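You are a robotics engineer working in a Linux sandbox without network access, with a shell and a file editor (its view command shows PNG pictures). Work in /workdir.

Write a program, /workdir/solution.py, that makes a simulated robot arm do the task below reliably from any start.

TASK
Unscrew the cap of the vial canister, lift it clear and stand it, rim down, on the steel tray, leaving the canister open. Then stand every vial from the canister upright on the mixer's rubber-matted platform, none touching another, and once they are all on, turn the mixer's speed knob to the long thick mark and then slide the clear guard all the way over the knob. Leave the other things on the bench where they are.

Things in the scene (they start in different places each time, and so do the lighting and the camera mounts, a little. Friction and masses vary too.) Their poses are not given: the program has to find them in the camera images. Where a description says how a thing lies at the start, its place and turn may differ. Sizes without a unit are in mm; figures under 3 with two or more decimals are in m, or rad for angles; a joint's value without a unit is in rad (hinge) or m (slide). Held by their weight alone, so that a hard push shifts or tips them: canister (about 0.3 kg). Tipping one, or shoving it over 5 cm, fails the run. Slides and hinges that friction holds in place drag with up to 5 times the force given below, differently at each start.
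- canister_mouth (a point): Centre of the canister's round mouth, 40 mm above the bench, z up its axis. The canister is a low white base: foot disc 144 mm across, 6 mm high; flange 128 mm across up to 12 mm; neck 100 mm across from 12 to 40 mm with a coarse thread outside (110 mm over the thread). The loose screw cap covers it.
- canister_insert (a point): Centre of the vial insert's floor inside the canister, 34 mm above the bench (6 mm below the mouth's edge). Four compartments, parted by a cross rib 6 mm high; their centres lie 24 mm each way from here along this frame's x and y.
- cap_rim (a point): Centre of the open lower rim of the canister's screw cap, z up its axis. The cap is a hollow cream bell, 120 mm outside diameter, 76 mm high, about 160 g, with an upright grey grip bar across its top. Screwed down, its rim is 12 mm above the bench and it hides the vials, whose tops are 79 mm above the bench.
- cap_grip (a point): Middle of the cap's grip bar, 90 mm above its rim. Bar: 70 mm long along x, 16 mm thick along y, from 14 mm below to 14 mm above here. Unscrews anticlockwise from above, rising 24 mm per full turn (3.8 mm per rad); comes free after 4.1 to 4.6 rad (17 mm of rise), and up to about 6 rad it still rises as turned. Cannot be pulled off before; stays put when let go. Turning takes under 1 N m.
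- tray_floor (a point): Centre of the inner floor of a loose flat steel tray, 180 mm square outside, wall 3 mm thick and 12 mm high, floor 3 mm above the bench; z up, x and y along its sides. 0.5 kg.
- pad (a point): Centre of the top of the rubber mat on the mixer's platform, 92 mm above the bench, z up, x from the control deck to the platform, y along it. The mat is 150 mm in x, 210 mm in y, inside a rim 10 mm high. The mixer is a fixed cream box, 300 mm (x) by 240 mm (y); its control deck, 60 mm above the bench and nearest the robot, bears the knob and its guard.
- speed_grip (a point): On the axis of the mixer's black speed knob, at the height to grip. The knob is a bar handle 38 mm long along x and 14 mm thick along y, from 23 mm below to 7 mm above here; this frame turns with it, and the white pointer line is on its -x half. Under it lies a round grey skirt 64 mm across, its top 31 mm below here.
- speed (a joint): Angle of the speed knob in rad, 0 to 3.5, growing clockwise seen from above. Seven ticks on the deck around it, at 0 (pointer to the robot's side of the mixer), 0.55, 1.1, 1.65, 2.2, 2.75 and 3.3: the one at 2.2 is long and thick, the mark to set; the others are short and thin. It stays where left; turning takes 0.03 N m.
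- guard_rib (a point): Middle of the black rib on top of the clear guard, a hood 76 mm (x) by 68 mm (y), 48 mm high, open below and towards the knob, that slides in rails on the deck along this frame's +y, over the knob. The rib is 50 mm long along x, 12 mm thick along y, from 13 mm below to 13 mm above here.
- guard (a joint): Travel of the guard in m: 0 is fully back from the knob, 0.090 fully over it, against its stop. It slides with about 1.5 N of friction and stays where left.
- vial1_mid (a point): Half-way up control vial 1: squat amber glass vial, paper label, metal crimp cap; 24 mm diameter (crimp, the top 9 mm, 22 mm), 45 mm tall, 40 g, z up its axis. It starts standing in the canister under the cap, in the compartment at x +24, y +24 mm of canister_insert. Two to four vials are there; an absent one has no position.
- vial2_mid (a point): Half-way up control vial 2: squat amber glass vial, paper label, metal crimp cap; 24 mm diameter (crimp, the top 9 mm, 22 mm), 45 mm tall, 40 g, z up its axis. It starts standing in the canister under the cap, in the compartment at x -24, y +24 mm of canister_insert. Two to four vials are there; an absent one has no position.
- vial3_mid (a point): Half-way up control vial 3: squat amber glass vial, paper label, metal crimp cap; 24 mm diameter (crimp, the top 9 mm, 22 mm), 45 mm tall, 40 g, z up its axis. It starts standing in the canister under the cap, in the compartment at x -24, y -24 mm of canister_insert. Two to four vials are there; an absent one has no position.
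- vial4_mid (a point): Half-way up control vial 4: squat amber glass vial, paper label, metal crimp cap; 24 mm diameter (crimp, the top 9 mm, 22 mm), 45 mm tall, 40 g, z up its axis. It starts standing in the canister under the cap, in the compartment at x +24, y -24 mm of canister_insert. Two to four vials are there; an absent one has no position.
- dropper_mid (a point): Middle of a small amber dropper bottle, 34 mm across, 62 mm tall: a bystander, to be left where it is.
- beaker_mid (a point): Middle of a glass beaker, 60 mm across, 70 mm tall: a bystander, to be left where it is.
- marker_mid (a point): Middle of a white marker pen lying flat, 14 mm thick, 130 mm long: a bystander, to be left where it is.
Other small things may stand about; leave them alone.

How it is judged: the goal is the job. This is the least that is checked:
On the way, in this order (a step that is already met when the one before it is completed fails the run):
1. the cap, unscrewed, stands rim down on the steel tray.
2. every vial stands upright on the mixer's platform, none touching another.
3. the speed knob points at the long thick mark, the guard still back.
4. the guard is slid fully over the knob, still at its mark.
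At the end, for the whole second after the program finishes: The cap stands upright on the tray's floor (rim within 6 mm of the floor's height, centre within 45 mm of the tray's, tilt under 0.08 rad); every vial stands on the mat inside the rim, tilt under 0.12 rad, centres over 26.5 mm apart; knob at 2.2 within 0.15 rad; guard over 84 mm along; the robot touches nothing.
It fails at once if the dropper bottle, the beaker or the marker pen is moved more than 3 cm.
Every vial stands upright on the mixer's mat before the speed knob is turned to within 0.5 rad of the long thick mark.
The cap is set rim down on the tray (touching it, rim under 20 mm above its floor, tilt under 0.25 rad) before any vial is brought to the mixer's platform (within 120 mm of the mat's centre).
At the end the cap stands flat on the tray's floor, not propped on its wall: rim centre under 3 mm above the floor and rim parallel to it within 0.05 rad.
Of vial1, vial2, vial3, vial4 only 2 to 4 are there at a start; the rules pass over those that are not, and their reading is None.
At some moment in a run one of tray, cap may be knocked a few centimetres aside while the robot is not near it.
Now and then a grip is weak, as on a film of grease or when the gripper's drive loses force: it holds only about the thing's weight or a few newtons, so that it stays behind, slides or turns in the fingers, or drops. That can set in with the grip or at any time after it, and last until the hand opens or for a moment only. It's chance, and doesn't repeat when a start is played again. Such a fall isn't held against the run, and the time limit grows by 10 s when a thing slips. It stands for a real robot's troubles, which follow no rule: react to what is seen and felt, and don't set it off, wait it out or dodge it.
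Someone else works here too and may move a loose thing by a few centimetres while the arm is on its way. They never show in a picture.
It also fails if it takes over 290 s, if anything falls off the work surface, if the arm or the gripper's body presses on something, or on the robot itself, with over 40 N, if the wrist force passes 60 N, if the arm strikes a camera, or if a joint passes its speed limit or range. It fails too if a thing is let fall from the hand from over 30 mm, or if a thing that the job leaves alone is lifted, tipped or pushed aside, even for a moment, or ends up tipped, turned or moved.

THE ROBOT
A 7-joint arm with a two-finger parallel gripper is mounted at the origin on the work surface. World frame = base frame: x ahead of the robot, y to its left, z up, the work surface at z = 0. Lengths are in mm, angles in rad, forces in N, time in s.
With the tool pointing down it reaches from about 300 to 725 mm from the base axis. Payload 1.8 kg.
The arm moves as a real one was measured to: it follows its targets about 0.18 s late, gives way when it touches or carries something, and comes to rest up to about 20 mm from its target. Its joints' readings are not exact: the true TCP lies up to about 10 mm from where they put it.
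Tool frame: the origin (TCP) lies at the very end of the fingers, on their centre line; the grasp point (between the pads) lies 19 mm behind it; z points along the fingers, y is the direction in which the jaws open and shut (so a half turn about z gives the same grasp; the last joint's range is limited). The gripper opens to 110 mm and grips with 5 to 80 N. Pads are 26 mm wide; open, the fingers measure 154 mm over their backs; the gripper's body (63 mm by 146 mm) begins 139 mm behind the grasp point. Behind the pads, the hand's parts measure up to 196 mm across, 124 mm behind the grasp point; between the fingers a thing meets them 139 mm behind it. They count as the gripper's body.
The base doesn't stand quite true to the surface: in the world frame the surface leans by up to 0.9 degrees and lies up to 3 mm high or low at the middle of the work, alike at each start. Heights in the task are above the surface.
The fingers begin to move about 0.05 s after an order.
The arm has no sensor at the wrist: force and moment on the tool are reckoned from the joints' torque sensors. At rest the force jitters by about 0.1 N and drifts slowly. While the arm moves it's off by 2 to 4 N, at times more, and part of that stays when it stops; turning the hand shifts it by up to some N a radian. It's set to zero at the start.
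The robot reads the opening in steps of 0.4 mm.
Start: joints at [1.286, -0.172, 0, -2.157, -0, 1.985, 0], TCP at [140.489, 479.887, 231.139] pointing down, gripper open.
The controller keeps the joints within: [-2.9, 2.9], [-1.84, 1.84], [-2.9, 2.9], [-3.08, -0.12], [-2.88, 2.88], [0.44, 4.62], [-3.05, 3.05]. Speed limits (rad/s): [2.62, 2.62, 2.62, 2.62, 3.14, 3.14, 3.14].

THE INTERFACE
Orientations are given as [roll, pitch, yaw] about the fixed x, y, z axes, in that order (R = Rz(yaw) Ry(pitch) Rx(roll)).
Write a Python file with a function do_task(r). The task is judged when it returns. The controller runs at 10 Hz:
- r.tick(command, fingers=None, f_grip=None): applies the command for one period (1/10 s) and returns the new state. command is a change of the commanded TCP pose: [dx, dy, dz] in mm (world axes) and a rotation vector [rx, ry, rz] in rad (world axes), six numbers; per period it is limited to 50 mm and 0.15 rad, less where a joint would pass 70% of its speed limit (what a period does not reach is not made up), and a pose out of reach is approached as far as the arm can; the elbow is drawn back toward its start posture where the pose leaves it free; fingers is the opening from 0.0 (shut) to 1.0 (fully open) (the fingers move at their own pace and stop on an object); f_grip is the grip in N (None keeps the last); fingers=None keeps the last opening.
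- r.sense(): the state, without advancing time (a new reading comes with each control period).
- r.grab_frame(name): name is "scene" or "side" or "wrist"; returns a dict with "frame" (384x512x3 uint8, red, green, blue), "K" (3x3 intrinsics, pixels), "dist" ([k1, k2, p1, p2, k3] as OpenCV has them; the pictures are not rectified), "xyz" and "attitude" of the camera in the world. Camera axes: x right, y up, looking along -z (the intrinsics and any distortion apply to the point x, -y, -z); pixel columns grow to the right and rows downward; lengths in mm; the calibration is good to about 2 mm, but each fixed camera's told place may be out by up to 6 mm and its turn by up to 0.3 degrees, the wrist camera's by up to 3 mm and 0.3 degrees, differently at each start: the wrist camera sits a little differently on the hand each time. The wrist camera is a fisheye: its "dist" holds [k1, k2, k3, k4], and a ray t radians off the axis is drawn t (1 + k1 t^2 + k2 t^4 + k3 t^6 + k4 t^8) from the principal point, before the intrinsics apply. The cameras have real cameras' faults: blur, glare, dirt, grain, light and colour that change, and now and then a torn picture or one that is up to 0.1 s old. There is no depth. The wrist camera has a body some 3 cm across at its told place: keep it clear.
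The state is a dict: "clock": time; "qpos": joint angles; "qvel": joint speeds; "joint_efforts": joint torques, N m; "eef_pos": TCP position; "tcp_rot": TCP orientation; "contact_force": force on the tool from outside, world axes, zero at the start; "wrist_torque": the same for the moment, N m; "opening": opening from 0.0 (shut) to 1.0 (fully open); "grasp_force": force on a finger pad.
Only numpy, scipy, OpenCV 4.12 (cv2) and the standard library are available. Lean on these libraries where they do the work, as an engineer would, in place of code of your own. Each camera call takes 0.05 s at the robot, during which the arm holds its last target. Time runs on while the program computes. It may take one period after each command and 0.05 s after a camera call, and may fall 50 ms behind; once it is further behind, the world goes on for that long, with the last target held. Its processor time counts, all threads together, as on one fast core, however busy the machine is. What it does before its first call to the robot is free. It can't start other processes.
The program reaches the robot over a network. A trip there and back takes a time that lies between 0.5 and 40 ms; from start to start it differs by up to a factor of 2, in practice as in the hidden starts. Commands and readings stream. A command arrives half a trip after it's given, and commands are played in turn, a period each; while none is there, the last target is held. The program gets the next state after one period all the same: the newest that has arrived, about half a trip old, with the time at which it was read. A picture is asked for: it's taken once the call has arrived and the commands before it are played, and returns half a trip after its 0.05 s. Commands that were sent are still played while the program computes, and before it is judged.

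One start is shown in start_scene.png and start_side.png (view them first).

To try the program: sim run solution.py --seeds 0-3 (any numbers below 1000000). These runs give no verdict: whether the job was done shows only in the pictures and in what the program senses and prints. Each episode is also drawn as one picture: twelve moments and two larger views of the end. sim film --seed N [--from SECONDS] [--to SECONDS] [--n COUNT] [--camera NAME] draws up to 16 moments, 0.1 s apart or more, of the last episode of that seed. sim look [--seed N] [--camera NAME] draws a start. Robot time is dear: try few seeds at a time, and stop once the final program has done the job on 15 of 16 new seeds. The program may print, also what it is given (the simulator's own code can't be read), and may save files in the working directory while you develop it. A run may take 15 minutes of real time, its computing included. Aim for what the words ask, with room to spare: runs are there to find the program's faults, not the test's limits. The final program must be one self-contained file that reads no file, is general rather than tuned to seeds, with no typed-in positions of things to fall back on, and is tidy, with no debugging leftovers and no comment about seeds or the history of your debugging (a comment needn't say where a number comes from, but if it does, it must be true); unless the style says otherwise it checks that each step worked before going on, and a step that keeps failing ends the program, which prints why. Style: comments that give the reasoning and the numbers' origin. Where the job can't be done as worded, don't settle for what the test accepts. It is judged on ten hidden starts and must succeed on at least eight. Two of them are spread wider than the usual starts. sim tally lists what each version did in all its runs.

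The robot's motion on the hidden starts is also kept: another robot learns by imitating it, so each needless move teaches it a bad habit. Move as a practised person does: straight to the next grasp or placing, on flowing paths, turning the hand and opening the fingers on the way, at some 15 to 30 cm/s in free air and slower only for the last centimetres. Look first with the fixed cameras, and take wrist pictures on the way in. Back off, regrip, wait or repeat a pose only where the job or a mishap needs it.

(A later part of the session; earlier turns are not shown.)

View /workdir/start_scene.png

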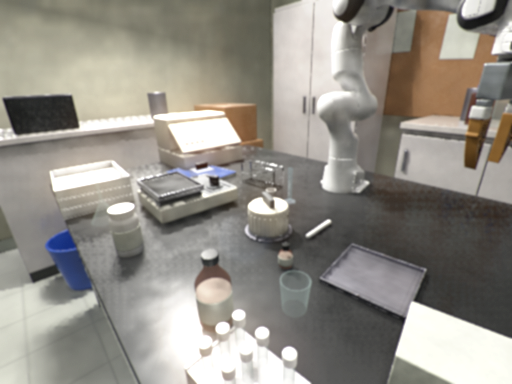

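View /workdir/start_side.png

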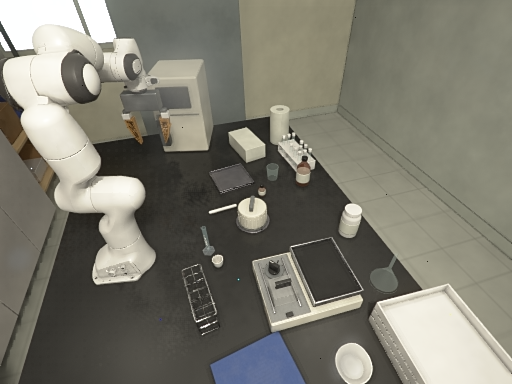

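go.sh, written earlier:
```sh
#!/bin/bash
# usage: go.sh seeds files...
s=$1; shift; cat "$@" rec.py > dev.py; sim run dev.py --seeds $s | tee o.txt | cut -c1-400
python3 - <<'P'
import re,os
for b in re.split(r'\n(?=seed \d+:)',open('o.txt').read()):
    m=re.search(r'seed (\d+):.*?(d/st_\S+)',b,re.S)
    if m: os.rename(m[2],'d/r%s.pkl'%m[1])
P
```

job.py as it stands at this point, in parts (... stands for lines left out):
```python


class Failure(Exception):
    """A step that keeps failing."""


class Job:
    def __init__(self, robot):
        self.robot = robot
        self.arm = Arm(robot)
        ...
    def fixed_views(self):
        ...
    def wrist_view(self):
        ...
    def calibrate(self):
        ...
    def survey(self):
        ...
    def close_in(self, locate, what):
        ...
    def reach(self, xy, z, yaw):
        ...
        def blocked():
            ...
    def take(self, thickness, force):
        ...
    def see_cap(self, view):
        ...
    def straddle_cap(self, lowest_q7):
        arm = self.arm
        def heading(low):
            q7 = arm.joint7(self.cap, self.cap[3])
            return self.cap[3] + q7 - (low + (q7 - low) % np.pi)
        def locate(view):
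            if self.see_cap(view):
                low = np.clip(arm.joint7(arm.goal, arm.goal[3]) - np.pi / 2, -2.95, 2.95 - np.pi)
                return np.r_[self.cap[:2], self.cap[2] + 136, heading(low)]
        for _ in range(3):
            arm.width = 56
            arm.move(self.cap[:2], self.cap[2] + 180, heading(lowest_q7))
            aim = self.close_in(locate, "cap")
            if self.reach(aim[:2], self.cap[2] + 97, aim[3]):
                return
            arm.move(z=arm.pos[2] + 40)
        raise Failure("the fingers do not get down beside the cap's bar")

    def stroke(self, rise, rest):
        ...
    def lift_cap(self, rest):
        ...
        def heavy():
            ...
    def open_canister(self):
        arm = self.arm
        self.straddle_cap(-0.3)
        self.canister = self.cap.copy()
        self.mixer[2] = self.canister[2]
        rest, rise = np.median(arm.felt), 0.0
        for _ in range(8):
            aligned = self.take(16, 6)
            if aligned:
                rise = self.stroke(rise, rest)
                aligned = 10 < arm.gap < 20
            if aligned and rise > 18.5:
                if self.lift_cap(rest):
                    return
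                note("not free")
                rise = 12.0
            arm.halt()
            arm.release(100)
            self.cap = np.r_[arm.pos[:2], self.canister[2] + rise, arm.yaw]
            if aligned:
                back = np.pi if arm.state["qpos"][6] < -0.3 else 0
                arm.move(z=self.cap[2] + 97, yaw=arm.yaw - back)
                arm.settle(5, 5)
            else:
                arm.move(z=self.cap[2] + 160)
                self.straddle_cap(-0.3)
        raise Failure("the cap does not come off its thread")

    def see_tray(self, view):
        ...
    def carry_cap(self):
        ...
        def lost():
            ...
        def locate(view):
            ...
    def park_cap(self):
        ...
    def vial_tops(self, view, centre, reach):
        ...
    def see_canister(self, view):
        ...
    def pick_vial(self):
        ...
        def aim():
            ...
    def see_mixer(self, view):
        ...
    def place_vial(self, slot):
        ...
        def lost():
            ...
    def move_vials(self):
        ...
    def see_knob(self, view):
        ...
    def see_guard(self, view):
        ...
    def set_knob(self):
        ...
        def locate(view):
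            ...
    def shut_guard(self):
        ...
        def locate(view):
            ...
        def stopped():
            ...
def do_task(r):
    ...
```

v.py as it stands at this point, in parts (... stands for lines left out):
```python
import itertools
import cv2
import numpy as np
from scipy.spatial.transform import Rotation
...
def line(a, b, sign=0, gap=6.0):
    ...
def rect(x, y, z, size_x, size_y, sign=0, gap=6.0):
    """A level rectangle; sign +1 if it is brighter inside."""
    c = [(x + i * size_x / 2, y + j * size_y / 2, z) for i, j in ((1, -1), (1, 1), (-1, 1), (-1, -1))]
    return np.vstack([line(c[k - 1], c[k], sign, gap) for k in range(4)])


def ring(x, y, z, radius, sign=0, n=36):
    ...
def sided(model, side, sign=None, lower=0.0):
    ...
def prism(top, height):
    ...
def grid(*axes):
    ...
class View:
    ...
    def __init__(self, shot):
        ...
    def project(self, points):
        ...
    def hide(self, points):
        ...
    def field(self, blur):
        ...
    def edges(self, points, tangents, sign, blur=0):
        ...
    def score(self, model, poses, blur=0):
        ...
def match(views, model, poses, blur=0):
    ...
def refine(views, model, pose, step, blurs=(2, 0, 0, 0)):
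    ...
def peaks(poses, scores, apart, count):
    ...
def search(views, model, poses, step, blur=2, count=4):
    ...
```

```bash
cd /workdir; cat > src.py <<'E'
"""Open the vial canister, stand its vials on the mixer, set the speed and shut the guard.

Things are found by matching models of their edges to the pictures: first with the fixed
cameras, then with the wrist camera on the way in. The wrist camera's told place comes from
the same inexact joint readings as the TCP's, so that error cancels for what it sees.

Units are mm, rad, N and s. Sizes are the task's unless a comment says they were measured.
A thing's pose is (x, y, z, yaw), with z the height of the bench under its model.
"""
import cv2
import numpy as np
from scipy.spatial.transform import Rotation

cv2.setNumThreads(1)  # processor time counts for all threads together


class Failure(Exception):
    """A step that keeps failing."""


# ---------------------------------------------------------------------------- geometry

def wrap(angle, period=2 * np.pi):
    return (angle + period / 2) % period - period / 2


def apart(a, b):
    return float(np.hypot(a[0] - b[0], a[1] - b[1]))


def to_world(pose, x, y):
    c, s = np.cos(pose[3]), np.sin(pose[3])
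    return pose[:2] + [c * x - s * y, s * x + c * y]


def to_local(pose, points):
    """x and y, in the pose's frame, of a point or an array of points."""
    c, s = np.cos(pose[3]), np.sin(pose[3])
    x, y = points[..., 0] - pose[0], points[..., 1] - pose[1]
    return c * x + s * y, c * y - s * x


def grid(*axes):
    return np.stack(np.meshgrid(*axes, indexing="ij"), -1).reshape(-1, len(axes))


def around(pose, reach, pitch, turns=0.0, lifts=0.0):
    steps = np.arange(-reach, reach + 0.1, pitch)
    return pose + grid(steps, steps, lifts, turns)


# ------------------------------------------------------------------------- edge models
# A model has a row per edge sample: point (3), unit tangent (3), sign, side.
# sign: +1 if, seen from above, the edge is brighter on its left, -1 on its right, 0 either.
# side: +1 if it shows only when its right side faces the camera, -1 only when not, 0 always.

def line(a, b, sign=0, gap=6.0):
    a, b = np.array(a, float), np.array(b, float)
    length = np.linalg.norm(b - a)
    n = max(1, round(length / gap))
    along = (np.arange(n)[:, None] + 0.5) / n
    return np.c_[a + along * (b - a), np.tile([*(b - a) / length, sign, 0], (n, 1))]


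def rect(x, y, z, size_x, size_y, sign=0, gap=6.0):
    """A level rectangle; sign +1 if it is brighter inside."""
    corners = [(x + i * size_x / 2, y + j * size_y / 2, z)
               for i, j in ((1, -1), (1, 1), (-1, 1), (-1, -1))]
    return np.vstack([line(corners[k - 1], corners[k], sign, gap) for k in range(4)])


def ring(z, radius, sign=0, n=36, side=0):
    """A level circle about the axis; sign +1 if it is brighter inside."""
    angle = np.arange(n) * 2 * np.pi / n
    c, s, one = np.cos(angle), np.sin(angle), np.ones(n)
    return np.c_[radius * c, radius * s, z * one, -s, c, 0 * one, sign * one, side * one]


def block(top, height):
    """An upright block: its outline runs along the far top edges and the near bottom edges."""
    far, near, foot = top.copy(), top.copy(), top.copy()
    far[:, 7], near[:, 6:], foot[:, 7] = -1, (0, 1), 1
    foot[:, 2] -= height
    return np.vstack([far, near, foot])


# The outline of the open fingers about the TCP (z up), measured in wrist pictures.
FINGERS = np.vstack([edge for s in (1, -1) for edge in (
    line((15.6, 75 * s, 50), (13.4, 56 * s, 0), -s, 3),
    line((12, 55.5 * s, 0), (-12, 55.5 * s, 0), -s, 1.5),
    line((-13.4, 55.5 * s, 0), (-13.1, 55.5 * s, 50), -s, 3))])

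# The cap as screwed down (rim at 12). Its top edge is rounded and shows 2 mm inside its wall.
CAP_TOP = ring(87, 58, 1, 64)
CAP_RIM = ring(13, 60, 0, 32, side=1)
BAR = block(rect(0, 0, 115.5, 70, 16, -1, 5), 27.5)
BAR_YAWS = np.arange(40) * np.pi / 40
OPEN_CANISTER = np.vstack([ring(5, 72), ring(36, 53, 1)])
TRAY = rect(0, 0, 12, 178, 178, 0, 20)
TRAY_NEAR = np.vstack([rect(0, 0, 12, size, size, sign, 14)
                       for size, sign in ((181, 1), (173, -1), (180, 0))])

# The mixer about the mat's centre. Knob axis, rim, rails and deck edges were measured in
# wrist pictures, and so were the knob's top (104 high) and its pointer line.
KNOB_X, KNOB_Y = -154.0, 56.0
MIXER = np.vstack([rect(0, 0, 102, 151, 211, -1, 20),
                   line((-216, 120, 58), (-216, -120, 58), 0, 20),
                   line((-85, 120, 58), (-216, 120, 58), 0, 20)])
MIXER_NEAR = np.vstack([rect(0, 0, 102, 151, 211, -1, 15), rect(0, 0, 102, 161, 221, 1, 15),
                        rect(KNOB_X - 42, 4, 65, 5.5, 187, 1, 12),
                        rect(KNOB_X + 42, 4, 65, 5.5, 187, 1, 12),
                        line((-85, 120, 58), (-216, 120, 58), 1, 10),
                        line((-216, -120, 58), (-85, -120, 58), 1, 10)])
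KNOB = np.vstack([rect(-10, 0, 104, 16, 3.2, 1, 1.2), rect(0, 0, 104, 38, 14, 0, 3)])
RIB = block(rect(0, 0, 134, 50, 12, -1, 3), 26)

# A vial's looks, measured in wrist pictures. Standing, it shows a dark septum 9 mm across in
# its bright crimp. Lying along x, it shows bands: glass (-1), label (+1), glass, crimp (+1).
VIAL_TOP = np.vstack([ring(45, 4.5, -1, 16), ring(45, 11, 0, 8)])
SEPTUM = np.clip(np.hypot(*np.mgrid[-8:9, -8:9]) - 4.5, -1, 1).astype(np.float32)
BANDS = np.float32([(x, y, 12 + np.sqrt(144 - y * y), pale)
                    for xs, pale in (((-20.5, -18.5), -1), ((-12, -8, -4, 0), 1),
                                     ((5.5, 8, 10.5), -1), ((16.5, 19.5), 1))
                    for x in xs for y in (-7, 0, 7)])


def foot(rise):
    """The canister's foot disc, in the frame of a cap that has risen on its thread."""
    return ring(4 - rise, 72, 0, 64, side=1)


def posed(vectors, poses):
    """The vectors turned by each pose's yaw: (poses, vectors, 3)."""
    turns = Rotation.from_rotvec(poses[:, 3:4] * [0, 0, -1]).as_matrix()
    return vectors.astype(np.float32) @ turns.astype(np.float32)


# ------------------------------------------------------------------------------ vision

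class View:
    """One picture, with its camera model and its edges."""

    def __init__(self, shot):
        self.rgb = shot["frame"]
        self.grey = cv2.transform(self.rgb.astype(np.float32), np.full((1, 3), 1 / 3))
        self.K, self.dist = np.asarray(shot["K"]).tolist(), np.asarray(shot["dist"]).tolist()
        self.fisheye = len(self.dist) == 4
        self.xyz = np.array(shot["xyz"], float)
        self.axes = Rotation.from_euler("xyz", shot["attitude"]).as_matrix() * [1, -1, -1]
        self.clear = np.ones(self.grey.shape, np.uint8)
        self.fields = {}

    def project(self, points):
        """Pixel columns and rows. Done here because OpenCV's calls also work out Jacobians,
        a waste on the million points of a search."""
        rays = np.asarray(points, np.float32) - self.xyz.astype(np.float32)
        rays = (rays.reshape(-1, 3) @ self.axes.astype(np.float32)).reshape(rays.shape)
        depth = np.maximum(rays[..., 2], 1)
        x, y = rays[..., 0] / depth, rays[..., 1] / depth
        r2, k = x * x + y * y, self.dist
        if self.fisheye:  # the clamps keep points far outside from folding back into the picture
            r = np.sqrt(r2) + 1e-6
            t = np.minimum(np.arctan(r), 1.0)
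            t2 = t * t
            gain = t / r * (1 + t2 * (k[0] + t2 * (k[1] + t2 * (k[2] + t2 * k[3]))))
        else:
            r2 = np.minimum(r2, 3)
            gain = 1 + r2 * (k[0] + r2 * (k[1] + r2 * k[4]))
        (fx, _, cx), (_, fy, cy), _ = self.K
        return x * gain * fx + cx, y * gain * fy + cy

    def sample(self, image, points):
        return cv2.remap(image, *self.project(points), cv2.INTER_LINEAR)

    def hide(self, points):
        """Ignore what the convex hull of these points covers."""
        hull = cv2.convexHull(np.stack(self.project(points), -1).round().astype(np.int32))
        cv2.fillConvexPoly(self.clear, hull, 0)
        self.fields = {}

    def field(self, blur):
        """Per pixel: the gradient, and the same with its angle doubled, which forgets the sign.

        It is scaled by the local contrast and the grain, so a clean edge counts about 1 in
        gloom and glare alike. Blurring it widens the range from which a fit is drawn in.
        """
        if not self.fields:
            grey = cv2.GaussianBlur(self.grey, (0, 0), 1.0 if self.fisheye else 0.7)
            gx, gy = (cv2.Sobel(grey, cv2.CV_32F, i, 1 - i, scale=1 / 8) for i in (1, 0))
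            size = cv2.magnitude(gx, gy) + 1e-6
            noise = 1.5 * float(np.median(size[::4, ::4])) + 0.004 * grey + 0.1
            w = self.clear / (2 * cv2.GaussianBlur(size, (0, 0), 3) + noise)
            self.fields[0] = cv2.merge(
                [gx * w, gy * w, (gx * gx - gy * gy) * w / size, 2 * gx * gy * w / size])
        if blur not in self.fields:
            self.fields[blur] = cv2.GaussianBlur(self.fields[0], (0, 0), blur)
        return self.fields[blur]

    def score(self, model, poses, blur=0):
        """How well the model's edges show at each pose: about 1 if all do, 0 in clutter."""
        points = posed(model[:, :3], poses) + poses[:, None, :3].astype(np.float32)
        tangents = posed(model[:, 3:6], poses)
        sign, side = model[:, 6:].T.astype(np.float32)
        (u, v), (u2, v2) = self.project(points), self.project(points + tangents)
        length = cv2.magnitude(u2 - u, v2 - v) + 1e-6
        nx, ny = (v2 - v) / length, (u - u2) / length
        f = cv2.remap(self.field(blur), u, v, cv2.INTER_LINEAR)
        edge = np.where(sign == 0, f[..., 2] * (nx * nx - ny * ny) + f[..., 3] * 2 * nx * ny,
                        sign * (f[..., 0] * nx + f[..., 1] * ny))
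        x, y, _ = self.xyz.tolist()
        facing = (x - points[..., 0]) * tangents[..., 1] - (y - points[..., 1]) * tangents[..., 0]
        shown = facing * side >= 0
        return (edge * shown).sum(1) / np.maximum(shown.sum(1), 1)


def match(views, model, poses, blur=0):
    return sum(view.score(model, poses, blur) for view in views) / len(views)


def refine(views, model, pose, step, blurs=(0, 0, 0)):
    """Pattern search, halving the step per entry of blurs; a zero step holds that coordinate."""
    moves = grid(*[(0, -s, s) if s else (0,) for s in step])
    for blur in blurs:
        for _ in range(5):
            scores = match(views, model, pose + moves, blur)
            pose = pose + moves[scores.argmax()]
            if scores.argmax() == 0:
                break
        moves = moves / 2
    return pose, float(scores.max())


def peaks(poses, scores, spacing, count):
    """The best (pose, score) pairs that lie more than `spacing` apart."""
    found = []
    while len(poses) and len(found) < count:
        found.append((poses[scores.argmax()], scores.max()))
        far = np.hypot(*(poses - found[-1][0])[:, :2].T) > spacing
        poses, scores = poses[far], scores[far]
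    return found


def search(views, model, poses, step, blur=2, count=4):
    """The best (pose, score) after refining the most promising few of the poses."""
    scores = np.concatenate([match(views, model, poses[i:i + 500], blur)
                             for i in range(0, len(poses), 500)])
    fits = [refine(views, model, pose, step, (blur, 0, 0, 0))
            for pose, _ in peaks(poses, scores, 4 * step[0], count)]
    return max(fits, key=lambda fit: fit[1])


def plan(centre, reach, pitch, ground):
    """A square map of poses about the centre, each at the height ground(poses)."""
    spots = around(np.r_[centre[:2], 0, 0], reach, pitch)
    spots[:, 2] = ground(spots)
    return spots.reshape(round(len(spots) ** 0.5), -1, 4)


def standing_vials(view, centre, reach, ground):
    """(pose, score) of upright vials. The score adds the septum's correlation to the edge
    score: in practice about 1.7 for a sharp vial and up to 1.15 for anything else."""
    spots = plan(centre, reach + 8, 1, ground)
    # In its brightest channel amber glass is not dark, and so is not taken for a septum.
    tops = view.sample(view.rgb, spots[..., :3] + [0, 0, 45]).max(2).astype(np.float32)
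    likeness = cv2.matchTemplate(tops, SEPTUM, cv2.TM_CCOEFF_NORMED).ravel()
    best = np.argpartition(-likeness, 200)[:200]
    spots = spots[8:-8, 8:-8].reshape(-1, 4)[best]
    found = peaks(spots, likeness[best] + view.score(VIAL_TOP, spots), 20, 6)
    [note("top", view, VIAL_TOP, *f) for f in found if f[1] > 1]
    return [(pose, score) for pose, score in found if score > 1.15]


def lying_vial(view, centre, reach, ground):
    """(pose, score) of the likeliest lying vial, yaw from its foot to its crimp. The score is
    a correlation with its bands: in practice 0.7 to 0.9 for a vial."""
    red, green, blue = cv2.split(cv2.GaussianBlur(view.rgb.astype(np.float32), (0, 0), 0.8))
    paleness = np.log((green + blue) / 2 + 5)
    redness = np.log(red + 5) - paleness
    pattern = (BANDS[:, 3] - BANDS[:, 3].mean()) / BANDS[:, 3].std() / len(BANDS)

    def likeness(poses):
        points = posed(BANDS[:, :3], poses) + poses[:, None, :3]
        pale, amber = view.sample(paleness, points), view.sample(redness, points)
        fits = np.array([pale @ pattern / (pale.std(1) + 0.03),
                         -amber @ pattern / (amber.std(1) + 0.02)])
        return np.sqrt(fits.clip(0).prod(0)) * view.sample(view.clear, points).min(1)

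    # Try each of the reddest spots as the glass shoulder, 8 mm from the middle.
    spots = plan(centre, reach, 3, ground)
    amber = view.sample(redness * view.clear, spots[..., :3] + [0, 0, 23])
    amber = cv2.blur(amber, (3, 3)) - cv2.blur(amber, (11, 11))
    spots = spots.reshape(-1, 4)[np.argsort(-amber.ravel())[:2 * reach]]
    yaws = np.arange(24) * np.pi / 12
    poses = spots[:, None] + np.c_[-8 * np.cos(yaws), -8 * np.sin(yaws), 0 * yaws, yaws]
    poses = poses.reshape(-1, 4)
    fits = []
    for pose, _ in peaks(poses, likeness(poses), 25, 3):
        near = around(pose, 5, 1, np.arange(-0.3, 0.31, 0.05))
        scores = likeness(near)
        fits.append((near[scores > scores.max() - 0.03].mean(0), scores.max()))  # a flat peak
    note("lying", view, rect(0, 0, 12, 45, 24, 0, 2), *max(fits, key=lambda fit: fit[1]))
    return max(fits, key=lambda fit: fit[1])


# ------------------------------------------------------------------------------ motion

def attitude(pose):
    """Tool pointing down at yaw pose[3], leaning by pose[4] towards its camera's side."""
    return Rotation.from_euler("xyz", [np.pi, pose[4], pose[3]])


class Arm:
    """Flowing motion of the TCP in (x, y, z, yaw, lean).

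    `goal` runs along straight legs. The path sent is its mean over the last 0.4 s, which
    rounds the corners and ramps the speed, so successive moves blend without a stop. Friction
    leaves the arm a few mm off that path; an integrator (`bias`) takes this up on the axes set
    in `trim`, which are cleared wherever something holds the hand.
    """

    # How the arm follows its targets: delays and their weights, from logged free motion.
    DELAYS, WEIGHTS = np.array([0.1, 0.2, 0.3, 0.4]), np.array([0.25, 0.36, 0.30, 0.09])

    def __init__(self, robot):
        self.robot = robot
        self.state = robot.sense()
        self.goal = np.r_[self.state["eef_pos"], self.state["tcp_rot"][2], 0.0]
        self.window = [self.goal] * 4
        self.past = [(self.state["clock"], self.goal)]
        self.sent = (self.goal[:3], attitude(self.goal))
        self.bias, self.trim = np.zeros(6), np.ones(6)
        self.width, self.squeeze = 110.0, 20.0
        self.felt = [0.0]  # the upward force on the tool, period by period

    @property
    def pos(self):
        return np.array(self.state["eef_pos"])

    @property
    def axes(self):
        """The hand's axes as columns: towards the camera, along the jaws, up the fingers."""
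        return Rotation.from_euler("xyz", self.state["tcp_rot"]).as_matrix() * [1, -1, -1]

    @property
    def yaw(self):
        return self.goal[3] + wrap(self.state["tcp_rot"][2] - self.goal[3])

    @property
    def gap(self):
        return 110 * self.state["opening"]

    def joint7(self, xy, yaw):
        """The last joint's angle at a pose: it follows the bearing from the base less the yaw."""
        swing = np.arctan2(xy[1], xy[0]) - np.arctan2(self.pos[1], self.pos[0])
        return self.state["qpos"][6] + swing - (yaw - self.yaw)

    def heading(self, xy, yaw, lowest=None):
        """The yaw, give or take half turns, that puts the last joint within half a turn above
        `lowest`; by default the one nearest the present heading that is within its range."""
        if lowest is None:
            lowest = np.clip(self.joint7(xy, self.goal[3]) - np.pi / 2, -2.95, 2.95 - np.pi)
        return yaw + np.pi * np.floor((self.joint7(xy, yaw) - lowest) / np.pi)

    def step(self):
        self.window = self.window[1:] + [self.goal]
        path = np.mean(self.window, 0)
        pos = path[:3] + self.bias[:3]
        turn = Rotation.from_rotvec(self.bias[3:]) * attitude(path) * self.sent[1].inv()
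        spin = turn.as_rotvec() * min(1, 0.149 / (turn.magnitude() + 1e-9))  # a period's limit
        self.state = self.robot.tick([*(pos - self.sent[0]), *spin],
                                     fingers=self.width / 110, f_grip=self.squeeze)
        self.sent = (pos, Rotation.from_rotvec(spin) * self.sent[1])
        self.felt.append(self.state["contact_force"][2])

        now = self.state["clock"]
        then, held = self.past[-1]
        self.past = self.past[-14:] + [(max(now - 0.1, then), held), (now, path)]
        times, poses = zip(*self.past)
        due = np.array([np.interp(now - self.DELAYS, times, axis) @ self.WEIGHTS
                        for axis in np.transpose(poses)])
        twist = attitude(due) * Rotation.from_euler("xyz", self.state["tcp_rot"]).inv()
        error = np.r_[np.clip(due[:3] - self.pos, -6, 6), np.clip(twist.as_rotvec(), -0.03, 0.03)]
        # At speed the error is mostly the delay model's own, so it counts for less.
        pace = (path - due)[[0, 1, 2, 4, 4, 3]] / np.repeat([15, 0.1], 3)
        self.bias += 0.17 * self.trim * error / (1 + pace ** 2)

    def move(self, xy=None, z=None, yaw=None, lean=None, speed=260.0, least=1, until=None):
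        """Run the goal along one leg, in `least` periods or more. True if `until` cut it short."""
        start, end = self.goal, self.goal.copy()
        for where, value in ((slice(0, 2), xy), (2, z), (3, yaw), (4, lean)):
            if value is not None:
                end[where] = value
        way = end - start
        turn_rate = 0.07 if start[4] or end[4] else 0.14  # a leaning hand swings the whole arm
        ticks = max(least, round(np.linalg.norm(way[:3]) / speed / 0.1),
                    int(np.ceil(np.linalg.norm(way[3:]) / turn_rate)))
        for k in range(1, ticks + 1):
            self.goal = end - way * (ticks - k) / ticks
            self.step()
            if until and until():
                return True
        return False

    def settle(self, within=4.0, ticks=9, until=None):
        """Let the arm catch up with the goal. True if `until` cut it short."""
        for _ in range(ticks):
            if (not np.ptp(self.window, 0).any() and abs(self.yaw - self.goal[3]) < 0.04
                    and np.linalg.norm(self.pos - self.goal[:3]) < within):
                break
            self.step()
            if until and until():
                return True
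        return False

    def halt(self, xy=None):
        """Stop pressing: drop the rest of the path and stay at the present height."""
        path = self.past[-1][1]
        self.goal = np.r_[path[:2] if xy is None else xy, self.pos[2], path[3:]]
        self.window = [self.goal] * 4

    def bumped(self):
        """The force reading drifts, but jitters by only about 1 N from period to period."""
        return self.felt[-1] - np.median(self.felt[-12:]) > 4

    def emptied(self):
        """Whether what was held is gone. A grip that slackens is tightened."""
        if self.state["grasp_force"] < 0.5 * self.squeeze:
            self.squeeze = 70.0
        return self.gap < 7

    def reach(self, xy, z, yaw=None):
        """Lower the open fingers around a thing. False if they land on something instead."""
        if self.move(xy, z, yaw, speed=110, until=self.bumped) or self.settle(until=self.bumped):
            self.halt()
        note("reach", self.pos - [*xy, z])
        return self.pos[2] < z + 10

    def touch_down(self, xy, expected):
        """Go down, gently for the last 10 mm, until something bears the hand near `expected`."""
        if not self.move(xy, expected + 10, speed=90, until=self.bumped):
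            self.trim[2] = 0
            if not self.move(z=expected - 22, speed=35, until=self.bumped):
                self.settle(1.5, 6, self.bumped)
        self.halt()
        note("touch", self.pos - [*xy, expected], self.gap)

    def take(self, thickness, force):
        """Grip a thing this thick (the pads give by up to 5 mm). False if it is not there."""
        self.width, self.squeeze = 0.0, force
        for k in range(10):
            before = self.gap
            self.step()
            if k >= 2 and abs(self.gap - before) < 1:
                break
        return abs(self.gap - thickness) < 6.5

    def release(self, width):
        self.width = width
        for _ in range(8):
            self.step()
            if self.gap > width - 14:
                break
        self.trim[:] = 1


# ----------------------------------------------------------------------------- the job

MARK = 2.2         # the knob's angle at the long thick mark
THREAD = 3.82      # the cap's rise per rad: 24 mm a turn
FREE_RISE = 18.3   # a little more than the 4.6 rad after which the cap is free at the latest
BAR_GRIP = 96      # TCP height on the cap's model: finger tips 8 mm above its top
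VIAL_GRIP = 16     # TCP height on a vial: in the canister, tips 10 mm above mouth and ribs
MAT = 92
CARRY = 170        # TCP height at which a held vial clears the guard's rib and standing vials
# Places on the mat, 56 mm or more apart, on its side nearest the canister; far ones first.
SLOTS = ((16, -8), (-40, -8), (16, 56), (-40, 56))


def finger_room(xy, yaw, others):
    """The gap between the fingers, opened around a vial at xy, and the nearest other vial.
    At a vial's top they cover 13 mm each way across the jaws and 33 mm along them."""
    x, y = to_local(np.r_[xy, 0, yaw], np.reshape(others, (-1, 2)))
    return np.hypot((abs(x) - 13).clip(0), (abs(y) - 33).clip(0)).min(initial=99) - 12


class Vial:
    """A vial seen in the canister: its offset from the centre, and the evidence for it."""

    def __init__(self, offset):
        self.offset, self.evidence = offset, 0.0


class Job:
    def __init__(self, robot):
        self.robot = robot
        self.arm = Arm(robot)
        self.mount = np.zeros(3)   # correction to the wrist camera's place, in the hand's axes
        self.cap = self.canister = self.tray = self.mixer = None
        self.bar_votes = 0.0       # support for each of BAR_YAWS, summed over pictures
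        self.rise = 0.0            # of the cap on its thread; None once it is off
        self.mixer_seen = False    # whether the wrist camera has had a good view of it
        self.waiting = []          # Vials in the canister
        self.placed = []           # xy of the vials on the mat
        self.strays = []           # xy near which a vial was lost

    # --- looking

    def fixed_views(self):
        return [View(self.robot.grab_frame(name)) for name in ("side", "scene")]

    def wrist_view(self):
        arm = self.arm
        view = View(self.robot.grab_frame("wrist"))
        arm.state = self.robot.sense()
        view.xyz += arm.axes @ self.mount
        for s in (1, -1):
            finger = [(x, s * (arm.gap / 2 + y), z) for x in (-16, 17)
                      for y, z in ((-2, -2), (3, -2), (-2, 110), (48, 110))]
            view.hide(arm.pos + finger @ arm.axes.T)
        return view

    def calibrate(self):
        """Correct the wrist camera's place (out by up to 3 mm) by where it sees the fingers."""
        arm = self.arm
        view = View(self.robot.grab_frame("wrist"))
        view.grey = cv2.subtract(view.rgb[..., 0], view.rgb[..., 2]).astype(np.float32)  # orange
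        pose, score = refine([view], FINGERS, np.r_[arm.pos, arm.yaw], (1.5, 1.5, 1.5, 0),
                             (2, 0, 0, 0))
        if score > 0.4:
            self.mount = np.clip((arm.pos - pose[:3]) @ arm.axes, -3, 3)

    def survey(self):
        """Search the bench ahead of the arm for the shut canister, the tray and the mixer."""
        xs, ys = np.arange(200, 790, 12), np.arange(-300, 620, 12)
        mixer_spots = grid(np.arange(400, 800, 8), np.arange(-500, 50, 8), 0,
                           np.arange(-0.5, 0.51, 0.1))
        for _ in range(4):
            views = self.fixed_views()
            self.cap, cap = search(views, np.vstack([CAP_TOP[::2], foot(0)[::3]]),
                                   grid(xs, ys, 0, 0), (4, 4, 4, 0))
            self.tray, tray = search(views, TRAY, grid(xs, ys, 0, np.arange(9) * np.pi / 18),
                                     (4, 4, 4, 0.05), count=8)
            # Only the side camera looks down onto the mixer.
            self.mixer, mixer = search(views[:1], MIXER, mixer_spots, (4, 4, 0, 0.04), 1, 10)
            note("survey", self.cap, cap, self.tray, tray, self.mixer, mixer)
            if cap > 0.35 and tray > 0.45 and mixer > 0.55:
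                self.bar_votes = match(views, BAR, grid(*self.cap[:3], BAR_YAWS))
                self.cap[3] = BAR_YAWS[self.bar_votes.argmax()]
                return
        raise Failure("the fixed cameras do not show the canister, the tray and the mixer")

    def close_in(self, locate, patience=6):
        """Glide to the point that locate(view) gives just above a thing, looking on the way.

        Returns that point once two pictures agree (which sees through a torn picture or a
        thing just moved) and the hand is nearly there; None if that does not come about.
        """
        arm, last = self.arm, None
        for _ in range(12):
            aim = locate(self.wrist_view())
            if aim is None:
                patience -= 1
                if not patience:
                    break
                arm.move(least=3)
            elif (last is not None and apart(aim, last) < 4 and apart(aim, arm.pos) < 10
                  and arm.pos[2] < aim[2] + 30 and abs(arm.yaw - aim[3]) < 0.25):
                return aim
            else:
                arm.move(aim[:2], aim[2], aim[3], speed=170, least=3)
                last = aim
        note("NO STEADY SIGHT")
        return None

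    def look_down(self, xy):
        """After a mishap: a still, wide view of the place, between the open fingers."""
        arm = self.arm
        height = self.canister[2] + 220
        arm.move(z=max(arm.goal[2], height - 50))
        arm.width = 110
        arm.move(xy * min(1, 660 / np.hypot(*xy)), height, np.arctan2(xy[1], xy[0]), 0.0)
        arm.settle(6)
        return self.wrist_view()

    def ground(self, spots):
        """The height of whatever a fallen vial would rest on at these spots."""
        height = np.zeros(spots.shape[:-1])
        height[np.abs(to_local(self.tray, spots)).max(0) < 88] = 3
        height[np.hypot(*to_local(self.cap, spots)) < 58] = 79
        height[np.hypot(*to_local(self.canister, spots)) < 56] = 38
        x, y = to_local(self.mixer, spots)
        for level, inside in ((60, (abs(x + 66) < 150) & (abs(y) < 120)),
                              (MAT, (abs(x) < 80) & (abs(y) < 110))):
            height[inside] = level + self.mixer[2] - self.canister[2]
        return height + self.canister[2]

    # --- the cap

    def see_cap(self, view, reach=48, lifts=(0, 7)):
        # Foot and top look much alike from above; matching both keeps them apart.
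        rings = np.vstack([CAP_TOP, CAP_RIM if self.rise is None else foot(self.rise)])
        spots = around(self.cap, reach, 4, lifts=lifts)
        pose, _ = max(search([view], rings[::2], spots, (2, 2, 3, 0), 1, 3),
                      refine([view], rings[::2], self.cap, (1, 1, 2, 0)), key=lambda fit: fit[1])
        # Glare can wash the bar out of one picture, so all pictures vote on its direction.
        votes = self.bar_votes + view.score(BAR, grid(*pose[:3], BAR_YAWS), 1)
        pose[3] = BAR_YAWS[votes.argmax()]
        pose, score = refine([view], np.vstack([rings, BAR]), pose, (1, 1, 2, 0.03))
        note("cap", view, np.vstack([rings, BAR]), pose, score)
        if score > 0.25:
            self.cap, self.bar_votes = pose, 0.7 * votes
        return score > 0.25

    def straddle_cap(self, lowest=None):
        """Bring the open fingers down on both sides of the cap's bar."""
        arm = self.arm

        def locate(view):
            if self.see_cap(view):
                return np.r_[self.cap[:2], self.cap[2] + 136, arm.heading(self.cap, self.cap[3])]
            return None

        for _ in range(3):
            arm.width = 56
            arm.move(self.cap[:2], self.cap[2] + 180, arm.heading(self.cap, self.cap[3], lowest))
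            aim = self.close_in(locate)
            if aim is not None and arm.reach(aim[:2], self.cap[2] + BAR_GRIP, aim[3]):
                self.bar_votes = 0.0
                return
        raise Failure("the fingers do not get down beside the cap's bar")

    def stroke(self, unloaded):
        """Turn the cap until it is free or the wrist runs out of travel.

        The canister slides easily on the bench, and pressing or pulling by a few N binds the
        thread enough to spin it along. So the hand follows the thread and bears about 1 N of
        the cap's 1.6, backing off twice as fast from a pull, which does not ease by itself.
        Progress is the measured rise, which a spinning canister cannot feign.
        """
        arm = self.arm
        arm.trim[2] = 0
        z0, yaw0 = arm.pos[2], arm.yaw
        # The arm trails the goal by about 0.5 rad, which yields the last of the rise.
        wanted = max(FREE_RISE - 0.7 - self.rise, 0.5)
        arm.goal = arm.goal + [0, 0, 2, 0, 0]  # takes up the friction of the arm's joints
        while arm.joint7(arm.pos, arm.goal[3]) > -2.8 and arm.pos[2] - z0 < wanted:
            if not 10 < arm.gap < 24:  # the bar has slipped out, or is prising the jaws open
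                break
            load = np.clip(arm.felt[-1] - unloaded + 1.1, -2, 2)
            lift = THREAD * 0.135 + (0.4 if load > 0 else 0.8) * load
            arm.move(z=arm.goal[2] + lift, yaw=arm.goal[3] + 0.135)
        arm.move(z=arm.goal[2] + 0.5, least=4)
        self.rise += min(arm.pos[2] - z0, THREAD * (arm.yaw - yaw0) + 2)
        note("stroke", arm.yaw - yaw0, arm.pos[2] - z0, unloaded, np.mean(arm.felt[-20:]), arm.gap, arm.pos)

    def lift_off(self, height, watch):
        """Ease a gripped thing off its seat, then lift it. Returns what went wrong, if anything:
        "slack" if the grip gave way while the thing was still seated, "watch" if watch() held."""
        arm = self.arm
        z0 = arm.pos[2]

        def slack():
            return arm.pos[2] < z0 + 4 and arm.state["grasp_force"] < 0.5 * arm.squeeze

        for z, speed in ((z0 + 15, 60), (height, 240)):
            if arm.move(z=z, speed=speed, until=lambda: slack() or watch()):
                return "slack" if slack() else "watch"
        arm.trim[2] = 1
        return None

    def pick_up(self, thickness, force, height, watch):
        """Grip and lift, gripping anew if the grip is slack. True if all went well."""
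        arm = self.arm
        for _ in range(3):
            z0 = arm.pos[2]
            if not arm.take(thickness, force):
                note("NOTHING TAKEN", arm.gap)
                return False
            trouble = self.lift_off(height, watch)
            if trouble != "slack":
                return trouble is None
            note("SLACK")
            arm.halt()
            arm.release(thickness + 20)
            arm.move(z=z0)
            arm.settle(3, 5)
        return False

    def unscrew(self):
        """With the fingers astride the bar: unscrew the cap and lift it clear of the vials.
        False if it slips from the hand in the lift."""
        arm = self.arm
        for _ in range(8):
            unloaded = np.median(arm.felt[-30:])

            def heavy():  # the cap weighs 1.6 N; with canister and vials it is over 5 N
                return np.mean(arm.felt[-3:]) < unloaded - 5.2

            # A light grip lets the cap find its own tilt; a firm one would bind the thread.
            if arm.take(16, 6):
                self.stroke(unloaded)
            if self.rise > FREE_RISE and 10 < arm.gap < 20:
                seat = arm.pos[2]
                if self.pick_up(16, 45, self.canister[2] + 208, lambda: heavy() or arm.emptied()):
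                    return True
                if arm.emptied():
                    return False
                note("NOT FREE")
                arm.halt()
                arm.move(z=seat + 2, speed=60)
                arm.settle()
                self.rise = FREE_RISE - 5
            # Opened wide, the fingers swing clear of the bar's ends without rising. Each grip
            # is centred afresh, as one off the axis would walk the canister across the bench.
            arm.halt()
            arm.release(100)
            self.rise -= 0.5  # let go, the cap sinks back into the thread's play
            self.cap = np.r_[arm.pos[:2], self.canister[2] + self.rise, arm.yaw]
            self.see_cap(self.wrist_view(), 12, 0)
            self.bar_votes = 0.0
            room = min((FREE_RISE - self.rise) / THREAD + 1.0, 2.6)
            arm.move(self.cap[:2], self.canister[2] + self.rise + BAR_GRIP,
                     arm.heading(self.cap, self.cap[3], room - 2.8))
            arm.settle(5, 5)
        raise Failure("the cap does not come off its thread")

    def see_tray(self, view):
        spots = around(self.tray, 72, 6, np.arange(-0.4, 0.41, 0.1))
        pose, _ = search([view], TRAY, spots, (3, 3, 0, 0.03), count=2)
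        spots = around(pose, 12, 2)  # the wall's top, not its foot or its mirror image
        pose, score = refine([view], TRAY_NEAR, spots[view.score(TRAY_NEAR, spots).argmax()],
                             (1, 1, 0, 0.015), (0, 0))
        note("tray", view, TRAY_NEAR, pose, score)
        if score > 0.14:
            self.tray = pose
        return score > 0.14

    def carry_cap(self):
        """Stand the held cap in the middle of the tray. False if it slips on the way."""
        arm = self.arm
        seat = self.canister[2] + 3 + BAR_GRIP - 12

        def locate(view):
            view.hide(arm.pos + np.vstack([ring(z, 65)[:, :3] for z in (-6, -86)]))
            if not arm.emptied() and self.see_tray(view):
                return np.r_[self.tray[:2], seat + 30, arm.goal[3]]
            return None

        self.rise = None
        for _ in range(3):
            self.tray[2] = self.canister[2]
            swing = 0.005 * apart(arm.pos, self.tray)  # unwind as far as costs no time
            yaw = arm.goal[3] + np.clip(self.mixer[3] - arm.goal[3], -swing, swing)
            if arm.move(self.tray[:2], yaw=yaw, until=arm.emptied):
                return False
            aim = self.close_in(locate)
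            if aim is not None:
                arm.touch_down(aim[:2], seat)
                return not arm.emptied() and arm.pos[2] < seat + 25
            if arm.emptied():
                return False
            # The tray has gone further than the wrist camera's search.
            arm.move(z=self.canister[2] + 208)
            spots = around(self.tray, 156, 12, np.arange(9) * np.pi / 18)
            self.tray, _ = search(self.fixed_views(), TRAY, spots, (4, 4, 4, 0.05))
        raise Failure("the tray is not to be seen under the cap")

    def cap_seated(self):
        """Let go, rise, and see that the cap is inside the tray's walls: 27 mm of play each way."""
        arm = self.arm
        self.cap = np.r_[arm.pos[:2], self.tray[2] - 9, arm.yaw]
        arm.release(60)
        arm.move(z=self.canister[2] + 165)
        for _ in range(3):
            view = self.wrist_view()
            if (self.see_cap(view, 32, 0) and self.see_tray(view)
                    and np.abs(to_local(self.tray, self.cap)).max() < 20):
                return True
            arm.settle()
        return False

    def find_cap(self):
        """Look for a cap that has slipped: on the canister, the vials, the tray or the bench."""
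        arm = self.arm
        self.rise, self.bar_votes = None, 0.0
        for xy in (arm.pos[:2], self.canister[:2], self.tray[:2]):
            view = self.look_down(xy)
            self.cap = np.r_[xy, self.canister[2:]]
            if self.see_cap(view, 160, np.arange(-12, 72, 9)):
                rise = self.cap[2] - self.canister[2]
                if apart(self.cap, self.canister) < 15 and rise < FREE_RISE - 3:
                    self.rise = rise
                return
        raise Failure("the cap has slipped and is not to be found standing rim down")

    def park_cap(self):
        """From the fingers astride its bar until the cap stands on the tray."""
        arm = self.arm
        for _ in range(4):
            if self.rise is None:
                held = self.pick_up(16, 45, self.canister[2] + 208, arm.emptied)
            else:
                held = self.unscrew()
                self.canister[:2] = arm.goal[:2]
            if held and self.carry_cap() and self.cap_seated():
                return
            note("CAP MISHAP", held, arm.gap, arm.pos)
            arm.release(60)
            self.find_cap()
            self.straddle_cap()
        raise Failure("the cap does not come to stand on the tray")

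    def open_canister(self):
        # From -0.3 up, the last joint has room to free the cap with one regrip at most.
        self.straddle_cap(-0.3)
        self.canister = self.cap.copy()
        self.mixer[2] = self.canister[2]
        self.park_cap()

    # --- the vials

    def see_canister(self, view):
        """Follow the open canister and gather evidence for its vials, which are remembered
        because a finger often hides one."""
        pose, score = search([view], OPEN_CANISTER, around(self.canister, 48, 6), (2, 2, 0, 0),
                             count=2)
        note("base", view, OPEN_CANISTER, pose, score)
        if score < 0.2:
            return False
        self.canister = pose
        for top, score in standing_vials(view, pose, 42, lambda spots: pose[2] + 34):
            offset, sharp = top[:2] - pose[:2], score > 1.45
            if np.hypot(*offset) < 41 and (sharp or np.hypot(*offset) > 26):
                vial = next((v for v in self.waiting if apart(v.offset, offset) < 23), None)
                if vial is None:
                    vial = Vial(offset)
                    self.waiting.append(vial)
                if sharp or apart(vial.offset, offset) < 5 or score - 1.1 > vial.evidence:
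                    vial.offset = offset
                    vial.evidence += score - 1.1
        return True

    def sure_vials(self):
        """Those seen sharply once, or dimly several times."""
        return [vial for vial in self.waiting if vial.evidence > 0.35]

    def best_grasp(self, xy, others):
        """(merit, yaw) of the way to take a standing vial: 7 mm of room, then little turning."""
        arm = self.arm
        yaws = arm.goal[3] + np.arange(-20, 21) * np.pi / 40
        return max((min(finger_room(xy, yaw, others), 7) - 2 * abs(yaw - arm.goal[3])
                    - abs(yaw - self.mixer[3]), yaw) for yaw in yaws)

    def pick_vial(self):
        """Lift one vial out of the canister. False if that did not work."""
        arm = self.arm
        chosen, looks, evidence = None, 0, 0.0

        def grasp(vial):
            others = [v.offset for v in self.sure_vials() if v is not vial]
            merit, yaw = self.best_grasp(vial.offset, others)
            # The one furthest from the camera's side goes first: the rest then stay in view.
            return merit - 0.03 * (vial.offset @ [np.cos(yaw), np.sin(yaw)]), yaw

        def above():
            return np.r_[self.canister[:2] + chosen.offset, self.canister[2] + 102, grasp(chosen)[1]]

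        def locate(view):
            nonlocal chosen, looks
            if not (self.see_canister(view) and self.sure_vials()):
                return None
            looks += 1
            if looks > 1:
                arm.width = 44
            chosen = chosen or max(self.sure_vials(), key=grasp)
            return above() if chosen.evidence > evidence else None

        if self.sure_vials():
            chosen = max(self.sure_vials(), key=grasp)
            evidence, first = chosen.evidence, above()
            arm.width = 44
        else:  # with the fingers wide and held a little back, all four compartments show
            first = np.r_[self.canister[:3] - [20, 0, 0], self.mixer[3]]
            arm.width = 100
        arm.move(first[:2], self.canister[2] + 160, first[3], 0.0)
        arm.move(z=self.canister[2] + 140, least=2)
        aim = self.close_in(locate)
        note("vials", np.array([v.evidence for v in self.waiting]))
        if aim is None:
            if chosen and chosen.evidence == evidence:  # it no longer stands where it stood
                self.waiting.remove(chosen)
                if evidence > 1:
                    self.strays.append(self.canister[:2])
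        elif (arm.reach(aim[:2], self.canister[2] + 34 + VIAL_GRIP, aim[3])
              and self.pick_up(24, 20, self.mixer[2] + CARRY, arm.emptied)):
            self.waiting = [vial for vial in self.sure_vials() if vial is not chosen]
            return True
        note("PICK FAILED")
        arm.release(44)
        arm.move(z=self.canister[2] + 160)
        return False

    def see_mixer(self, view):
        if self.mixer_seen:
            spots = around(self.mixer, 12, 4, lifts=(-6, 0, 6))
        else:
            spots = around(self.mixer, 28, 4, (-0.04, 0, 0.04), np.arange(-14, 22, 7))
        start, _ = search([view], MIXER_NEAR[::3], spots, (2, 2, 4, 0.012), 1, 2)
        pose, score = max((refine([view], MIXER_NEAR, pose, (1, 1, 2, 0.006), (0, 0))
                           for pose in (start, self.mixer)), key=lambda fit: fit[1])
        note("mixer", view, MIXER_NEAR, pose, score)
        if score > 0.23:
            self.mixer = pose
            self.mixer_seen |= score > 0.33
        return score > 0.23

    def place_vial(self, grip=VIAL_GRIP, yaw=None, lean=None):
        """Stand the held vial on a free place of the mat; `grip` is the TCP's height on it."""
        arm = self.arm
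        slot = next(s for s in SLOTS
                    if all(apart(to_world(self.mixer, *s), xy) > 28 for xy in self.placed))
        lost = (arm.move(to_world(self.mixer, *slot), None, yaw, lean, until=arm.emptied)
                or arm.move(z=self.mixer[2] + MAT + grip + 30, least=4, until=arm.emptied))
        if not lost:
            self.see_mixer(self.wrist_view())
            arm.touch_down(to_world(self.mixer, *slot), self.mixer[2] + MAT + grip - 2)
            lost = arm.emptied()
        (self.strays if lost else self.placed).append(arm.pos[:2])
        lost and note("VIAL LOST", arm.pos)
        arm.release(44)
        arm.move(z=self.mixer[2] + 185)
        if not lost:
            self.check_mat()

    def unseen_on_mat(self, view):
        """The placed vials whose tops should be in plain view, and are not."""
        level = self.mixer[2] + MAT
        tops = standing_vials(view, self.mixer, 100, lambda spots: level)
        rims = [ring(level + 45, 14)[None, :, :3] + [*xy, 0] for xy in self.placed]
        return [xy for xy, rim in zip(self.placed, rims) if view.sample(view.clear, rim).all()
                and all(apart(xy, top) > 16 for top, _ in tops)]

    def check_mat(self):
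        """While the hand rises, see that the vials stand; if in doubt, take a proper look."""
        if self.arm.goal[4] or self.unseen_on_mat(self.wrist_view()):
            if not self.arm.goal[4]:
                self.arm.settle(8, 4)
                note("SECOND LOOK")
                if not self.unseen_on_mat(self.wrist_view()):
                    return
            fallen = self.unseen_on_mat(self.look_down(to_world(self.mixer, -50, 30)))
            note("FALLEN", fallen)
            self.placed = [xy for xy in self.placed if all(xy is not f for f in fallen)]
            self.strays += fallen

    def known_vials(self):
        return self.placed + [self.canister[:2] + vial.offset for vial in self.sure_vials()]

    def see_stray(self, view, xy, reach):
        """(pose, whether it lies) of a vial that is not where one is known to stand, or None."""
        for pose, score in standing_vials(view, xy, reach, self.ground):
            if score > 1.45 and all(apart(pose, known) > 16 for known in self.known_vials()):
                return pose, False
        pose, score = lying_vial(view, xy, reach, self.ground)
        return (pose, True) if score > 0.66 else None

    def find_stray(self, xy):
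        """Look where the vial was lost, then around there."""
        for step in ((-30, 0), (-30, -130), (-30, 130), (-170, 0), (110, 0), (-30, -280)):
            spot = xy + step
            if np.hypot(*spot) > 300:
                view = self.look_down(spot)
                found = self.see_stray(view, self.arm.pos, 270)
                if found:  # seen from straight above, its place no longer hangs on its height
                    spot = found[0][:2] * (1 - 45 / np.hypot(*found[0][:2]))
                    found = self.see_stray(self.look_down(spot), found[0], 90)
                if found:
                    return found
        raise Failure("a vial has fallen and is not to be found")

    def fetch_stray(self):
        """Bring a fallen vial to the mat, standing it up if it lies."""
        arm = self.arm
        pose, lying = self.find_stray(self.strays.pop())
        note("stray", pose, lying)
        arm.width = 44
        if lying:
            # The hand leans towards the crimp to take it, and a quarter turn about the jaws'
            # axis later stands it up. Far out, the arm has too little reach to lean as much.
            bearing = np.arctan2(pose[1], pose[0])
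            turn = np.clip(wrap(pose[3] - bearing), -2.85, 2.85)
            lean = 0.6 if np.hypot(*pose[:2]) + 130 * np.cos(turn) < 680 else 0.38
            xy = to_world(pose, -3, 0)
            arm.move(xy, pose[2] + 130, bearing + turn, lean)
            arm.move(z=pose[2] + 45, speed=170)
            arm.settle(3, 15)
            arm.touch_down(xy, pose[2] + 13 * np.sin(lean))  # on the pads' lower corners
            arm.move(z=arm.goal[2] + 2)
            there = arm.pos[2] < pose[2] + 20
            placing = (20, self.mixer[3] - 0.6, lean - np.pi / 2)  # leaning clear of the guard
        else:
            arm.move(pose[:2], pose[2] + 85, self.best_grasp(pose[:2], self.known_vials())[1])
            arm.settle()
            there = arm.reach(pose[:2], pose[2] + VIAL_GRIP)
            placing = ()
        if there and self.pick_up(24, 20, self.mixer[2] + CARRY + 20, arm.emptied):
            self.place_vial(*placing)
        else:
            self.strays.append(pose[:2])
            arm.release(44)

    def load_mixer(self):
        for _ in range(12):
            if self.strays:
                self.fetch_stray()
            elif self.pick_vial():
                self.place_vial()
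            if len(self.placed) == 4 or (len(self.placed) >= 2 and not self.strays
                                         and not self.sure_vials()):
                return
        raise Failure("the vials do not all come to stand on the mat")

    # --- the controls

    def on_deck(self, travel=90.0):
        """The pose of the guard's middle at this travel; at 90 it is on the knob's axis."""
        return np.r_[to_world(self.mixer, KNOB_X, KNOB_Y - 90 + travel), self.mixer[2:]]

    def see_knob(self, view):
        """The knob's angle (good to about 0.1 rad), or None if its pointer does not show."""
        axis = self.on_deck()
        spots = around(axis, 1.5, 1.5, -np.arange(-0.1, 3.6, 0.06))
        axis[3] = spots[view.score(KNOB, spots).argmax(), 3]
        spots = around(axis, 2.4, 0.8, np.arange(-0.14, 0.15, 0.02))
        scores = view.score(KNOB, spots)
        note("knob", view, KNOB, spots[scores.argmax()], scores.max())
        if scores.max() < 0.3:
            return None
        return self.mixer[3] - spots[scores > 0.93 * scores.max(), 3].mean()

    def see_guard(self, view):
        """The guard's travel, or None if its rib does not show."""
        travels = np.arange(-6, 97, 0.5)
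        scores = view.score(RIB, np.array([self.on_deck(travel) for travel in travels]))
        note("rib", view, RIB, self.on_deck(travels[scores.argmax()]), scores.max())
        return travels[scores.argmax()] if scores.max() > 0.25 else None

    def turn_knob(self, expected):
        """True if the bar lay flat between the pads with the hand at the mark. That tells the
        knob's angle better than a picture does."""
        arm = self.arm

        def locate(view):
            self.see_mixer(view)
            angle = self.see_knob(view)
            return None if angle is None else self.on_deck() + [0, 0, 130, -angle]

        arm.width = 40
        arm.move(self.on_deck()[:2], self.mixer[2] + 175, self.mixer[3] - expected)
        aim = self.close_in(locate)
        done = aim is not None and arm.reach(aim[:2], self.mixer[2] + 85, aim[3]) and arm.take(14, 20)
        if done:
            arm.trim[:5] = 0
            arm.move(yaw=self.mixer[3] - MARK - 0.03)  # the wrist sticks 0.03 rad short (measured)
            arm.settle(20)
            done = 8 < arm.gap < 15 and abs(self.mixer[3] - arm.yaw - MARK) < 0.05
            note("turned", done, self.mixer[3] - aim[3], self.mixer[3] - arm.yaw, arm.gap)
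            arm.halt()
        arm.release(40)
        arm.move(z=self.mixer[2] + 168)
        return done

    def near_guard(self):
        """Come above the guard's rib. Returns that point, and the knob's angles seen on the way."""
        arm, angles = self.arm, []

        def locate(view):
            self.see_mixer(view)
            angles.append(self.see_knob(view))
            travel = self.see_guard(view)
            if travel is None:
                return None
            rib = self.on_deck(travel)
            return np.r_[rib[:2], rib[2] + 155, arm.goal[3] + wrap(rib[3] - arm.goal[3], np.pi)]

        arm.move(self.on_deck(0)[:2], self.mixer[2] + 168, arm.heading(arm.pos, self.mixer[3]))
        aim = self.close_in(locate)
        if aim is None:
            raise Failure("the guard's rib is not to be seen")
        note("angles", [a and round(float(a), 2) for a in angles])
        return aim, [angle for angle in angles if angle is not None]

    def slide_guard(self, aim):
        """Slide the guard until its stop holds the hand. True if it is then seen to be there."""
        arm, travels = self.arm, []

        def stopped():
            travels.append(to_local(self.on_deck(0), arm.pos)[1])
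            return len(travels) > 3 and travels[-1] > 85 and travels[-1] - travels[-3] < 1

        if arm.reach(aim[:2], self.mixer[2] + 117, aim[3]) and arm.take(12, 25):
            arm.trim[:] = 0
            arm.move(self.on_deck(96)[:2], speed=120)
            # The arm gives about 2 mm per N, so the goal runs on past the stop.
            arm.move(self.on_deck(140)[:2], speed=35, until=stopped)
            arm.halt(arm.pos[:2])
            arm.move(least=2)
        arm.release(40)
        arm.move(z=self.mixer[2] + 180)
        arm.settle(6)
        for _ in range(3):
            view = self.wrist_view()
            self.see_mixer(view)
            travel = self.see_guard(view)
            note("guard", travels[-1:], travel)
            if travel is not None and travel > 87:
                return True
        return False

    def set_controls(self):
        for expected in (0.5, MARK, MARK, MARK):  # only the heading with which the hand sets out
            if self.turn_knob(expected):
                aim, angles = self.near_guard()
                if not angles or min(abs(angle - MARK) for angle in angles) < 0.16:
                    break
        else:
            raise Failure("the knob does not come to the mark")
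        for _ in range(3):
            if self.slide_guard(aim):
                return
            aim, _ = self.near_guard()
        raise Failure("the guard does not reach its stop")

    def check_cap(self):
        """Cap or tray may have been knocked since. The fixed cameras are good to some 15 mm
        here, on top of the 27 mm of play."""
        views = self.fixed_views()
        spots = around(self.tray, 84, 6, np.arange(-0.6, 0.61, 0.15))
        tray, tray_score = search(views, TRAY, spots, (3, 3, 3, 0.04))
        cap, cap_score = search(views, np.vstack([CAP_TOP[::2], CAP_RIM]),
                                around(tray - [0, 0, 9, 0], 120, 6), (3, 3, 3, 0))
        note("cap check", np.array(to_local(tray, cap)), tray_score, cap_score)
        if min(tray_score, cap_score) > 0.42 and np.abs(to_local(tray, cap)).max() > 42:
            self.tray, self.cap = tray, cap
            self.straddle_cap()
            self.park_cap()
            self.arm.settle()


def do_task(r):
    job = Job(r)
    try:
        job.calibrate()
        job.survey()
        job.open_canister()
        job.load_mixer()
        job.set_controls()
        job.check_cap()
    except Failure as why:
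        print("Stopped:", why)
    else:
        print(f"Done: cap on the tray, {len(job.placed)} vials on the mat, knob set, guard shut.")
E
cat > g.sh <<'E'
#!/bin/bash
s=$1; shift; ./go.sh $s src.py "$@" | grep -v -e drawn -e d/st -e printed | cut -c1-220 | sed 's/peaks (.*limit)//'
E
chmod +x g.sh; ./g.sh 11,12,17,23,24,25,26,27
```

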